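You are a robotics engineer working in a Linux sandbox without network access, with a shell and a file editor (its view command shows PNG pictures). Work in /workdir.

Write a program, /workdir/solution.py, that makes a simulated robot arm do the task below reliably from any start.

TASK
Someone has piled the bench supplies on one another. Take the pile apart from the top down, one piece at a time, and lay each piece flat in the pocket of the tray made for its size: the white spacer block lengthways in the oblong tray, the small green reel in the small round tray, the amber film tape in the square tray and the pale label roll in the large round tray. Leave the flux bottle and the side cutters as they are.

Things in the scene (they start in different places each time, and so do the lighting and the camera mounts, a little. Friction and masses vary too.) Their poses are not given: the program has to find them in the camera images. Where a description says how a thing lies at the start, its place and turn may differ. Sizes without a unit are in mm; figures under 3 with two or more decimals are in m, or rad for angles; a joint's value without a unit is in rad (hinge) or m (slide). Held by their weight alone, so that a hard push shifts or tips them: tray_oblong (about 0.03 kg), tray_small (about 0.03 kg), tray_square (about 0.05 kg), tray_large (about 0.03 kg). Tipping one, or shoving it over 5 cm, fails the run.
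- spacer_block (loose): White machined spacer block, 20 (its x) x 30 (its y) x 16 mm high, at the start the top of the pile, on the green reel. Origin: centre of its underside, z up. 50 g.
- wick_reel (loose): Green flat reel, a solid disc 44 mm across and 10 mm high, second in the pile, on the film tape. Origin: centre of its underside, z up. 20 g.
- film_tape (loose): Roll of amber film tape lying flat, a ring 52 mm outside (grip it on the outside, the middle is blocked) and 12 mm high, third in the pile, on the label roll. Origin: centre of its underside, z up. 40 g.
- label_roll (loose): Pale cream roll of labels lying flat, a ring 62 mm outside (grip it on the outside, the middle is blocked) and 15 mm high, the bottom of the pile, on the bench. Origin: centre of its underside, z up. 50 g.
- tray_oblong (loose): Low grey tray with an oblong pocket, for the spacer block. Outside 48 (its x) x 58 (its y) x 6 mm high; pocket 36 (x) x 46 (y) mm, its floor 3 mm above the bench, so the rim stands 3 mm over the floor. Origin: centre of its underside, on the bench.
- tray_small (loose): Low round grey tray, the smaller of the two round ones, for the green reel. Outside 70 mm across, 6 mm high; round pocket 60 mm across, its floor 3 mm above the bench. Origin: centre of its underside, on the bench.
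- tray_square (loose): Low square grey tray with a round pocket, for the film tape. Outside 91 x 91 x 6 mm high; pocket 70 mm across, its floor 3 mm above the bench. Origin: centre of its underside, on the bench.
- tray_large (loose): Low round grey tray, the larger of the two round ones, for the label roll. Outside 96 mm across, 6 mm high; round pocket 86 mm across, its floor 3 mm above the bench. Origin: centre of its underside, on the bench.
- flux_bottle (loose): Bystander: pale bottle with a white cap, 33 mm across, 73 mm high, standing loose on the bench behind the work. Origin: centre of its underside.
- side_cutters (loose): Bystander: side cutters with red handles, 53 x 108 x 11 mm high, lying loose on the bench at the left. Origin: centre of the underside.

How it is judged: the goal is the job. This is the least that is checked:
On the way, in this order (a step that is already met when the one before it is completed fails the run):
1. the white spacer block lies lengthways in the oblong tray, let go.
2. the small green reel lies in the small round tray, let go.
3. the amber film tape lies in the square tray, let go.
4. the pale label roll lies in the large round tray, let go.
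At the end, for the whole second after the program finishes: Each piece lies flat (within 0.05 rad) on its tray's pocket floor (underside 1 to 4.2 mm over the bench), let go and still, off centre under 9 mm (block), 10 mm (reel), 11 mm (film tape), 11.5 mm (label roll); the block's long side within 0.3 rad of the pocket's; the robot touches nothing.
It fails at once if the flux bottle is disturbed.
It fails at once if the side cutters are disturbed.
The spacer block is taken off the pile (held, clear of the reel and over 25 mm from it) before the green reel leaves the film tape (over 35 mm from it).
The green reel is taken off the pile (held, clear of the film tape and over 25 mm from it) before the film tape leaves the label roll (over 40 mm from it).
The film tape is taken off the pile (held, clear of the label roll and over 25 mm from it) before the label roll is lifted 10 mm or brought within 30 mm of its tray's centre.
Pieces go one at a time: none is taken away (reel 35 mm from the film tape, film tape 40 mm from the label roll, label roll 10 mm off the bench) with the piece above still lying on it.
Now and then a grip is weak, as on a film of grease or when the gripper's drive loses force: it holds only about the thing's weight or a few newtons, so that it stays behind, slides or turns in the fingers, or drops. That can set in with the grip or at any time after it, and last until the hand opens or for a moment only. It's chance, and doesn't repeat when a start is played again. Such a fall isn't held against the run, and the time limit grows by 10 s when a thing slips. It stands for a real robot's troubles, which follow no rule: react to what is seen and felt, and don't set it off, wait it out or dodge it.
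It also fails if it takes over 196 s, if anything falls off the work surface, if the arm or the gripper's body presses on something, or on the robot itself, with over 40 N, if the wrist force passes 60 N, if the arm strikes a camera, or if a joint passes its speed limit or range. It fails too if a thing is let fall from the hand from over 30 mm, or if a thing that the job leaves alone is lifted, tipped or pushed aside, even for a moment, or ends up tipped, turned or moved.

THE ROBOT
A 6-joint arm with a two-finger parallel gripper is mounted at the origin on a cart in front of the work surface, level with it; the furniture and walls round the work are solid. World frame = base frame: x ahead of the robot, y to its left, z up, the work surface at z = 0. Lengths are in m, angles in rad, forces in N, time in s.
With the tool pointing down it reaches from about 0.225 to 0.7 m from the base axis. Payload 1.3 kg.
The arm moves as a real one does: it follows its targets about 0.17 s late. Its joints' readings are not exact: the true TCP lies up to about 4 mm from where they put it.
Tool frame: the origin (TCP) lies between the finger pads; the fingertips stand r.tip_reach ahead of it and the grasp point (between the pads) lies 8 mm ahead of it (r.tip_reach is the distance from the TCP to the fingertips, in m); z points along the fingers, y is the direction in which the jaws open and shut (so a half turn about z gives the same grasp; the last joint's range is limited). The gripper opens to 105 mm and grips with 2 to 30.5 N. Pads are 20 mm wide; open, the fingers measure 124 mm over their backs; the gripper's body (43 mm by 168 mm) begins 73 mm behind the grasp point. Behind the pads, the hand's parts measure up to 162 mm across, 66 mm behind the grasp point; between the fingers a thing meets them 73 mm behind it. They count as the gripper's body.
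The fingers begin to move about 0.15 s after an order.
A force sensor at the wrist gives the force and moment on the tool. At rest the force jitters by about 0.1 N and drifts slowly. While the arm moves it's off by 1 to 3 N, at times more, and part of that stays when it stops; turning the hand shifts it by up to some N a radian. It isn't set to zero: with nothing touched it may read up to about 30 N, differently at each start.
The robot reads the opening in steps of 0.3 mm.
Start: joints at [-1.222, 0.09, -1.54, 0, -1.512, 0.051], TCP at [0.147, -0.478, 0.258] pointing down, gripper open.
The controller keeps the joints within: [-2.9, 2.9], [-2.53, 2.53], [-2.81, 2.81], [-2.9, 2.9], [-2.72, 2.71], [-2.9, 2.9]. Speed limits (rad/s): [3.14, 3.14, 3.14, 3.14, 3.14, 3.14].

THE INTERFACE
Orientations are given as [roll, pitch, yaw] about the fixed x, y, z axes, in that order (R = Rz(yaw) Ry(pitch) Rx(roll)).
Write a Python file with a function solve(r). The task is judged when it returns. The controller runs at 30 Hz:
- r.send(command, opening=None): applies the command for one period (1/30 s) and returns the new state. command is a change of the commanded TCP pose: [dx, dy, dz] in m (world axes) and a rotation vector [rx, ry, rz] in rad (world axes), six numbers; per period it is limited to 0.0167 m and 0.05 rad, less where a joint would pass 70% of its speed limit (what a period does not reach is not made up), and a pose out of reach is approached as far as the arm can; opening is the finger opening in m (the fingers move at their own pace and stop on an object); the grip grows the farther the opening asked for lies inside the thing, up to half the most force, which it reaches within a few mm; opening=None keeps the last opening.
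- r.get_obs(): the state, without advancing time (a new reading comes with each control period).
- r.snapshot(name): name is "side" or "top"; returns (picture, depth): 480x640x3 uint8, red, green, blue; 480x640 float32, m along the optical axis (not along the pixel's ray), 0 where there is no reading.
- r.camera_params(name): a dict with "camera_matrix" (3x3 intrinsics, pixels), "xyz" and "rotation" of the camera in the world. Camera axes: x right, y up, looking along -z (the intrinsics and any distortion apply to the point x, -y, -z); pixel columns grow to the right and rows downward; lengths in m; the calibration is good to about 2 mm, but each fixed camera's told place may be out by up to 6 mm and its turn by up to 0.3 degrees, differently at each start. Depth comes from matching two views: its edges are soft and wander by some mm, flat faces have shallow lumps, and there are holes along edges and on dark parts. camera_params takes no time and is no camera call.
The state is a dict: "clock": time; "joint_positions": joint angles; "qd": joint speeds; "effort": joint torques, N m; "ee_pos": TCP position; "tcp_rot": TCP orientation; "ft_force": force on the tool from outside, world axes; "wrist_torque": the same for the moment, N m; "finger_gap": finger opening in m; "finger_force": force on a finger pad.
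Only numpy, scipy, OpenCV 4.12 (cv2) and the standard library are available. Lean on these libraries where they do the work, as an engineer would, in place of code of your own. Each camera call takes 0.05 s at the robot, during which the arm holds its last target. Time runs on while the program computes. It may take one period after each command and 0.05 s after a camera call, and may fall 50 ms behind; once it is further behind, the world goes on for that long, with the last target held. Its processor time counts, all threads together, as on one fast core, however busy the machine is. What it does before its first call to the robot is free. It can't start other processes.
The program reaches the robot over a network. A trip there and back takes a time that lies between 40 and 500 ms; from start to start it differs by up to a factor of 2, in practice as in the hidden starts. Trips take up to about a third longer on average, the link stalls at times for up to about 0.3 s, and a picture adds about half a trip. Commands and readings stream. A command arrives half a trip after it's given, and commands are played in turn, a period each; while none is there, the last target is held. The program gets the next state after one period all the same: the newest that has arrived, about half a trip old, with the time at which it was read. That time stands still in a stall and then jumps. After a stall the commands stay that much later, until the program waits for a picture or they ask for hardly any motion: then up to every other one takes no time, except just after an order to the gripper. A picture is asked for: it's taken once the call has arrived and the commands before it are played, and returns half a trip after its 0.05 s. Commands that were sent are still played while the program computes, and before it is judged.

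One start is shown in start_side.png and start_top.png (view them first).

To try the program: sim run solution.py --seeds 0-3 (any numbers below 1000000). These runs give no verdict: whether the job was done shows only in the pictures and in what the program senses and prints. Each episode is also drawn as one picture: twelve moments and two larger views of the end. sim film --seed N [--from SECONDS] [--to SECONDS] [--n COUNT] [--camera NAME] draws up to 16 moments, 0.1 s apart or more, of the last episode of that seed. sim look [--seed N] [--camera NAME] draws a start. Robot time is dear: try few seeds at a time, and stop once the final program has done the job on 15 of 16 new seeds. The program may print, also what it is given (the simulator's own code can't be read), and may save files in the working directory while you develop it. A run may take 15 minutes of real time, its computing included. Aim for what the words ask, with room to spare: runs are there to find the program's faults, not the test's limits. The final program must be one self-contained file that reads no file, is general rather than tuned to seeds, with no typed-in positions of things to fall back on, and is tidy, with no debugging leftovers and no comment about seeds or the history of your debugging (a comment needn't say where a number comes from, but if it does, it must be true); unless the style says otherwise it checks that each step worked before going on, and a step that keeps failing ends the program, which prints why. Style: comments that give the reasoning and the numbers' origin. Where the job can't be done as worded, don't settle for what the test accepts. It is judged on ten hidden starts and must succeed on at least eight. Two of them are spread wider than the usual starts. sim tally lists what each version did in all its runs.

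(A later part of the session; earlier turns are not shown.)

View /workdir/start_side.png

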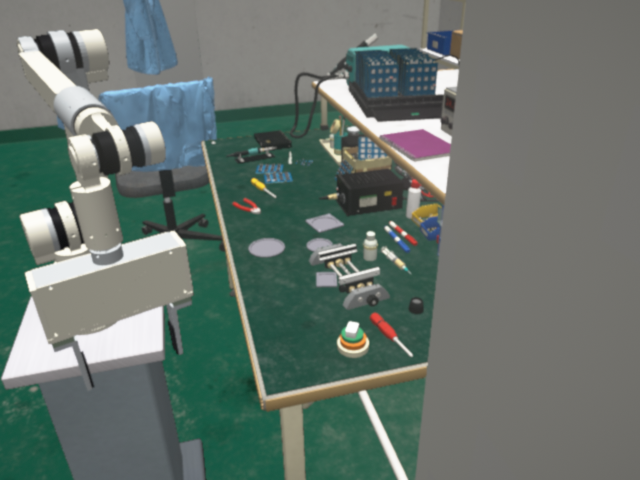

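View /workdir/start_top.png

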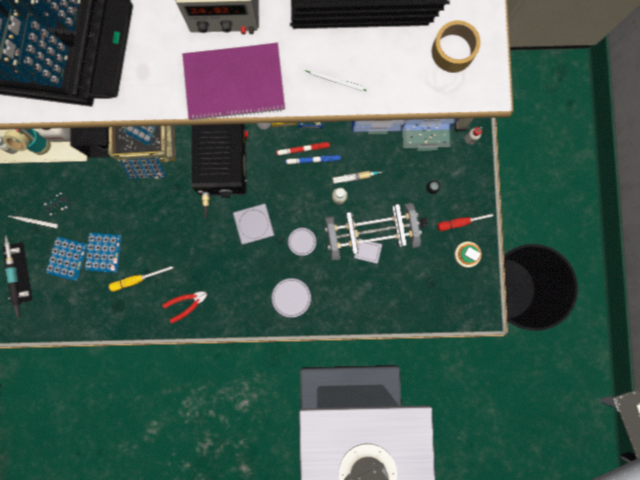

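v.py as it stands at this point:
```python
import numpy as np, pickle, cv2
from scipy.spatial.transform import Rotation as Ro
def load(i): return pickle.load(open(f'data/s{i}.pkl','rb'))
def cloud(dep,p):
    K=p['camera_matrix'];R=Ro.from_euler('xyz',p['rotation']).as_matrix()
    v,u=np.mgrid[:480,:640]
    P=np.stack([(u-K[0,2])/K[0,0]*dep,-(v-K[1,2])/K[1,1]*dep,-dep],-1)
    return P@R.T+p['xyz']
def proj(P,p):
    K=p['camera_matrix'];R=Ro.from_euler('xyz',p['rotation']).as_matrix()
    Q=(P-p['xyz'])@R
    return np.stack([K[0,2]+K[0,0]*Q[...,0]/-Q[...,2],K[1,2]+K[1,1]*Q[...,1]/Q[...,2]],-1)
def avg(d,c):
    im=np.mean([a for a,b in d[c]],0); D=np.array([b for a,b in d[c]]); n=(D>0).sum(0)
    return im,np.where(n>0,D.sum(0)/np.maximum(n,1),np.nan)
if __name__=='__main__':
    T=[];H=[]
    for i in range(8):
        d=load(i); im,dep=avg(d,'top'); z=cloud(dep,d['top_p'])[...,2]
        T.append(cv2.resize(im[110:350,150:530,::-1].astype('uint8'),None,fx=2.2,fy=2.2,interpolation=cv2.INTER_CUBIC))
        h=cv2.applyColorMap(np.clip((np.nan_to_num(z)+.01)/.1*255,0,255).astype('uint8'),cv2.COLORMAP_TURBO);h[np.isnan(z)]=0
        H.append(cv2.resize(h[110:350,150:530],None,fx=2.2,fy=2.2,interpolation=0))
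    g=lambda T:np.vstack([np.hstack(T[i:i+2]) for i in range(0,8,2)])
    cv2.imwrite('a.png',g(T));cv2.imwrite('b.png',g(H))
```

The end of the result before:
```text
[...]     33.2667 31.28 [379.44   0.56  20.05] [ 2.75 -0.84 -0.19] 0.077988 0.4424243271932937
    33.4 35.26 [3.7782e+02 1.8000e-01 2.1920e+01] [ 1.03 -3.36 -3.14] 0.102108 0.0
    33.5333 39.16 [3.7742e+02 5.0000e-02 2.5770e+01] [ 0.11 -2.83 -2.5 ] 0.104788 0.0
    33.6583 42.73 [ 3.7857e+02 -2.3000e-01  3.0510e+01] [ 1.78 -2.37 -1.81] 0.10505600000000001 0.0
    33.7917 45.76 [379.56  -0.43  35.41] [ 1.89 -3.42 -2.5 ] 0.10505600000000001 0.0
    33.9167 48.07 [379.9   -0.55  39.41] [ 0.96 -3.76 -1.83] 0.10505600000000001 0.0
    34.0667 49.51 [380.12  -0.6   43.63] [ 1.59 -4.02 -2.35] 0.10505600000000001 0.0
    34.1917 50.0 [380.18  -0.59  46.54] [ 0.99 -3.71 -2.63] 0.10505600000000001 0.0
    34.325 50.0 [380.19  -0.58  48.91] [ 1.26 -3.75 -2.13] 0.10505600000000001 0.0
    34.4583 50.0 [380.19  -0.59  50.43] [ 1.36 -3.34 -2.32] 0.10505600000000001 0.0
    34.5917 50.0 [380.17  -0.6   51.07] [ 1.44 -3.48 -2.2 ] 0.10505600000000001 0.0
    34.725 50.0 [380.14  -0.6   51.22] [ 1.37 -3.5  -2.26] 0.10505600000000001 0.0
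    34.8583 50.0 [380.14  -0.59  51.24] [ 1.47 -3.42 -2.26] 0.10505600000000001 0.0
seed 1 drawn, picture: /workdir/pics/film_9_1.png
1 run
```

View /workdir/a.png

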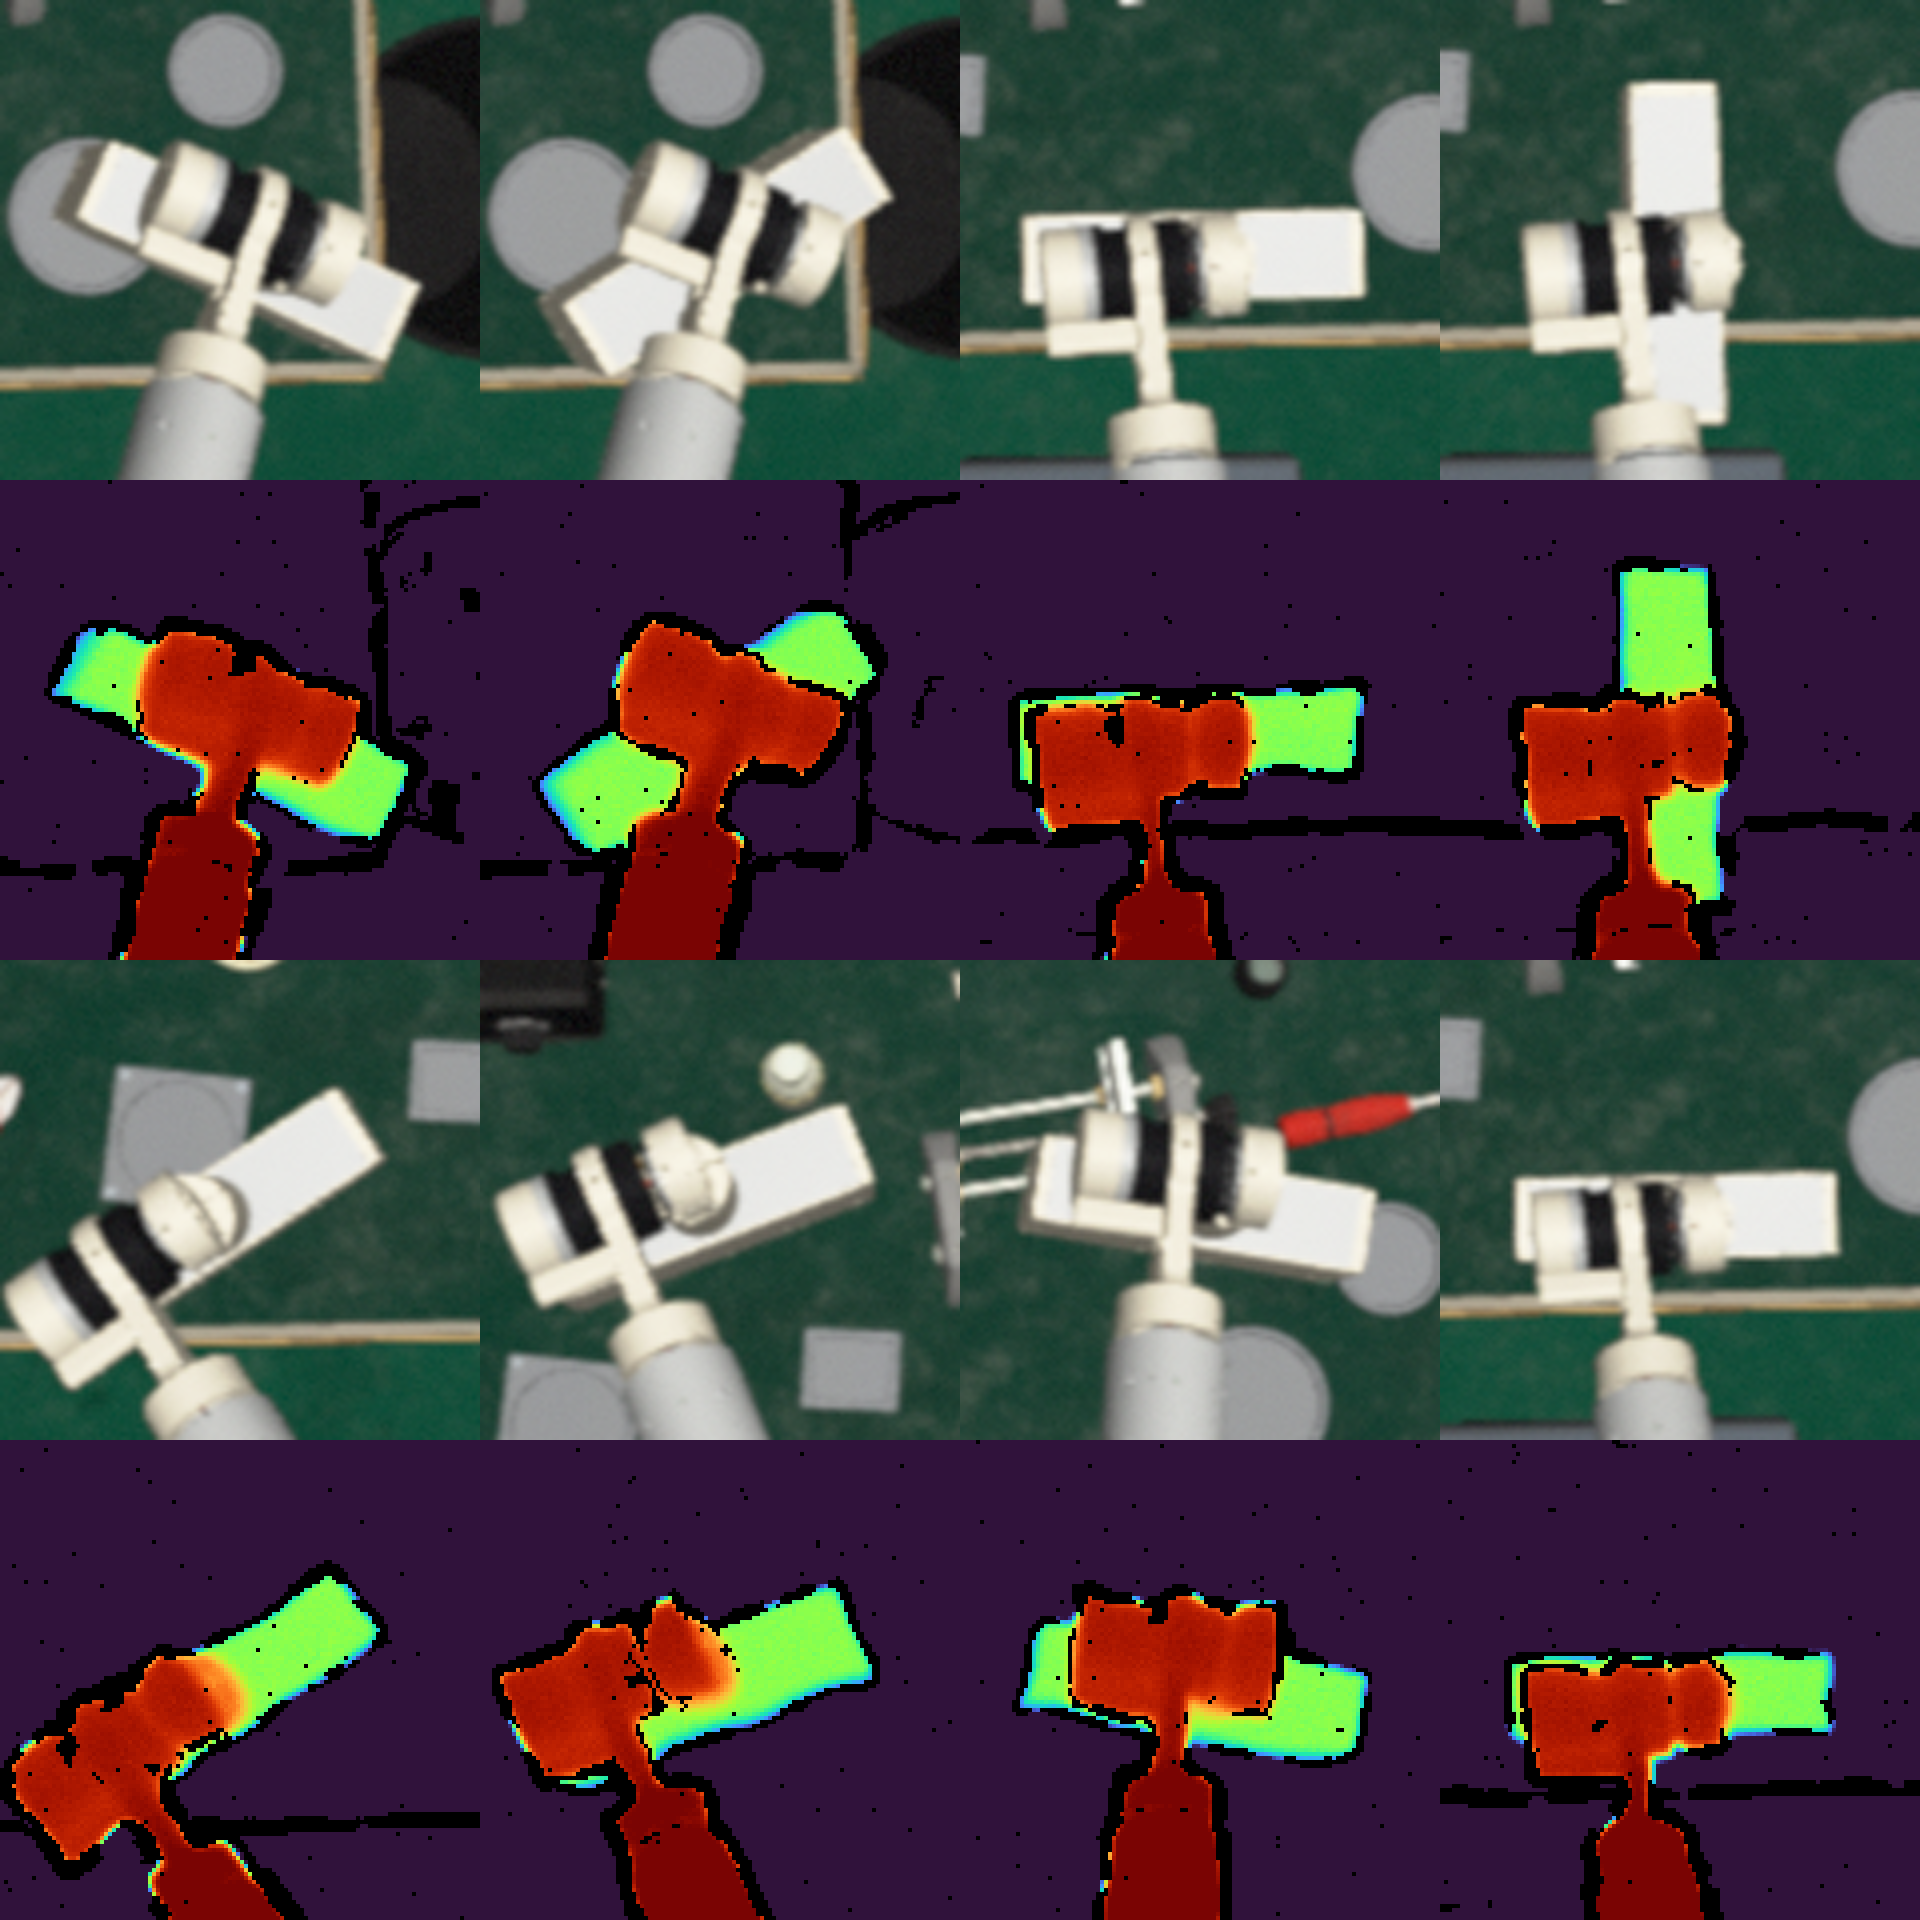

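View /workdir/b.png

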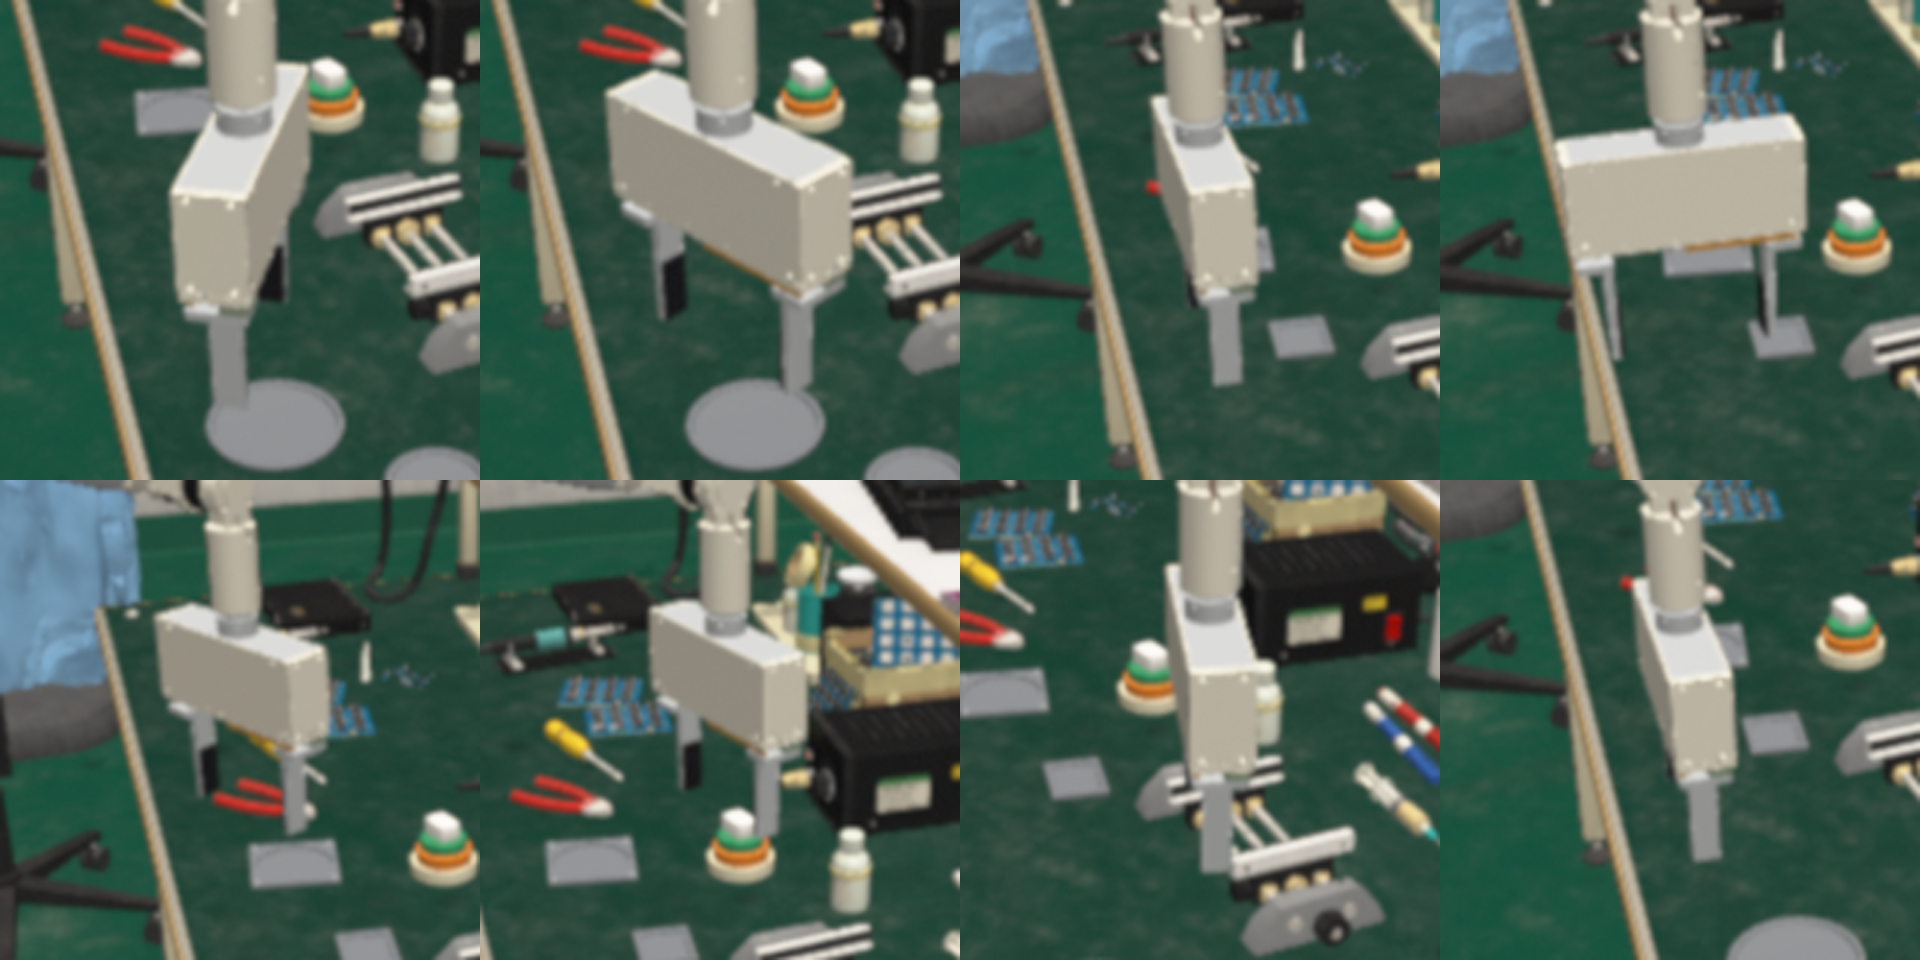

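```bash
cd /workdir; cat > v3.py <<'E'
from v import *
from scipy.optimize import least_squares
from scipy.ndimage import map_coordinates, gaussian_filter1d
np.set_printoptions(precision=2,suppress=True,linewidth=150)
def plane(d,c='top'):
    im,dep=avg(d,c);P=cloud(dep,d[c+'_p']);m=(abs(P[...,2])<.02)&(P[...,0]>.33)&(P[...,0]<.75)&(P[...,1]>-.28)&(P[...,1]<.7)
    Q=P[m][::7];A=np.c_[Q[:,:2]-[.45,.1],np.ones(len(Q))]
    return least_squares(lambda c:A@c-Q[:,2],[0,0,0],loss='cauchy',f_scale=.002).x
def fix(d):
    c=plane(d);p=dict(d['top_p']);R=Ro.from_rotvec([-c[1],c[0],0]);o=np.array([.45,.1,0])
    p['xyz']=R.apply(p['xyz']-o-[0,0,c[2]])+o;p['rotation']=(R*Ro.from_euler('xyz',p['rotation'])).as_euler('xyz');return p
def ortho(im,p):
    x,y=np.meshgrid(np.arange(.85,.25,-.001),np.arange(.8,-.4,-.001),indexing='ij')
    uv=proj(np.stack([x,y,0*x],-1),p).astype('f4');return cv2.remap(im.astype('f4'),uv,None,2)
ref={}
for i in range(8):
    d=load(i);print(i,plane(d)*1e3,plane(d,'side')*1e3)
    for k,p in (('raw',d['top_p']),('fix',fix(d))):
        O=ortho(avg(d,'top')[0],p);g=O.mean(2)
        if i==0: ref[k]=g; cv2.imwrite('a.png',O[...,::-1]); continue
        out=[]
        for (u,v) in ((650,100),(760,160),(1040,280),(230,400),(110,340)):
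            t=ref[k][v-25:v+25,u-70:u+70];s=g[v-50:v+50,u-95:u+95]
            m=cv2.resize(cv2.matchTemplate(s,t,cv2.TM_CCOEFF_NORMED),None,fx=5,fy=5,interpolation=2);out+=list((np.array(cv2.minMaxLoc(m)[3])-127)/5)
        print('   ',k,np.array(out))
d=pickle.load(open('data/g4120449.pkl','rb'));p=fix(d)
for o,t,s in d['shots']:
    P=cloud(t[1],p)-o['ee_pos'];y=o['tcp_rot'][2];R=np.array([[np.cos(y),-np.sin(y)],[np.sin(y),np.cos(y)]]);L=P[...,:2]@R
    m=(abs(L[...,0])<.015)&(abs(L[...,1])<.075)&(abs(P[...,2]-.145)<.02);h=np.median(P[m][:,2])
    g=t[0][...,2].astype(float);out=[]
    for c,n in (((0,.084),(0,1)),((0,-.084),(0,-1)),((.0215,.068),(1,0)),((-.0215,.068),(-1,0)),((.0215,-.068),(1,0)),((-.0215,-.068),(-1,0))):
        c=np.array(c);n=np.array(n);tt=np.arange(-.015,.015,.0001);w=np.linspace(-.006,.006,9)
        Q=(c+tt[:,None,None]*n+w[:,None]*n[::-1])@R.T
        uv=proj(np.dstack([Q,Q[...,0]*0+h])+o['ee_pos'],p);pr=map_coordinates(g,[uv[...,1],uv[...,0]]).mean(1)
        out.append((c+n*tt[np.argmin(gaussian_filter1d(pr,8,order=1))])@abs(n)*1e3)
    out=np.array(out).reshape(3,2);print(o['ee_pos'],round(y,2),round(h*1e3,1),'size',out[:,0]-out[:,1],'off',R@[out[1:].mean(),out[0].mean()],out.mean(1))
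E
python3 v3.py
```

View /workdir/a.png

```text
0 [0.57 0.67 5.63] [-5.01  1.63 -1.29]
1 [-1.33  3.45 -1.12] [-0.94 -1.03 -0.94]
    raw [-7.8  8.4 -9.6  8.6 -7.6  5.6 -6.   9.4 -6.   9.6]
    fix [-7.8  6.6 -8.6  6.6 -5.6  4.8 -7.8  9.2 -8.2  9.4]
2 [1.75 2.46 3.72] [3.21 3.39 4.83]
    raw [-2.4 -1.8 -6.6 -0.4 -1.6 -2.6 -2.4 -0.4 -2.4  0.2]
    fix [-2.2 -2.4 -6.4 -0.8 -1.2 -2.8 -2.4 -0.4 -2.6  0.2]
3 [-1.58 -3.3   4.67] [ 1.99 -6.   -2.74]
    raw [4.4 3.2 7.4 2.4 5.6 1.6 6.4 6.4 6.4 6.6]
    fix [4.4 2.6 7.2 2.4 5.8 1.6 5.4 6.4 4.8 6.4]
4 [-2.04  1.49 -3.51] [-4.56  1.75 -0.1 ]
    raw [-3.6  9.6 -5.6  9.6 -5.4  9.4 -1.4  7.6 -1.2  7.6]
    fix [-3.8  7.2 -5.2  7.6 -3.2  8.2 -4.6  7.6 -4.8  6.8]
5 [1.84 0.16 4.36] [1.74 2.24 5.35]
    raw [ 0.   4.8 -5.   5.6 -0.6  4.4  1.8  3.8  1.8  3.6]
    fix [ 0.2  4.6 -4.4  5.6 -0.4  4.4  1.4  3.8  1.4  3.6]
6 [ 2.6  -2.04  1.94] [5.19 0.18 6.4 ]
    raw [-0.4  4.6 14.  -1.2  1.   1.6  3.4  7.6  3.   8.8]
    fix [-0.4  4.  14.2 -1.4  1.6  1.4  1.4  7.6  0.8  8.6]
7 [ 2.38 -0.9   1.93] [3.78 0.15 0.72]
    raw [-1.4  4.4 -0.4  2.6  0.8  2.6  2.6  8.4  2.8  9.4]
    fix [-1.4  3.6  0.2  2.2  1.6  2.4  1.6  7.8  0.8  8.8]
[ 0.4  -0.2   0.11] -0.46 140.8 size [170.   43.9  43.6] off [-3.51  8.69] [ 6.2  -7.15 -6.9 ]
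[ 0.4  -0.2   0.11] 0.54 141.7 size [169.8  36.9  43.6] off [-2.2   9.74] [9.5  4.55 1.6 ]
[ 0.38 -0.    0.11] 0.0 141.3 size [170.   48.9  43.4] off [-6.18  8.7 ] [ 8.7  -7.45 -4.9 ]
[ 0.38 -0.    0.11] 1.57 142.1 size [169.1  47.9  44. ] off [-4.44 10.18] [ 4.45 11.05  9.3 ]
[0.4  0.25 0.11] 0.56 141.7 size [151.5  42.3  43.3] off [5.09 4.31] [ 0.95 12.85  0.35]
[0.55 0.2  0.11] 0.35 142.2 size [145.6  59.2  43. ] off [ 2.67 -1.05] [-1.9  5.7 -1.4]
[ 0.52 -0.1   0.11] -0.19 141.5 size [169.1  59.3  42.8] off [0.06 8.69] [ 8.55  2.15 -5.3 ]
[ 0.38 -0.    0.04] -0.0 140.8 size [170.2  45.1  43.5] off [-5.35  9.3 ] [ 9.3  -5.85 -4.85]
[ WARN:0@0.709] global loadsave.cpp:1063 imwrite_ Unsupported depth image for selected encoder is fallbacked to CV_8U.
```

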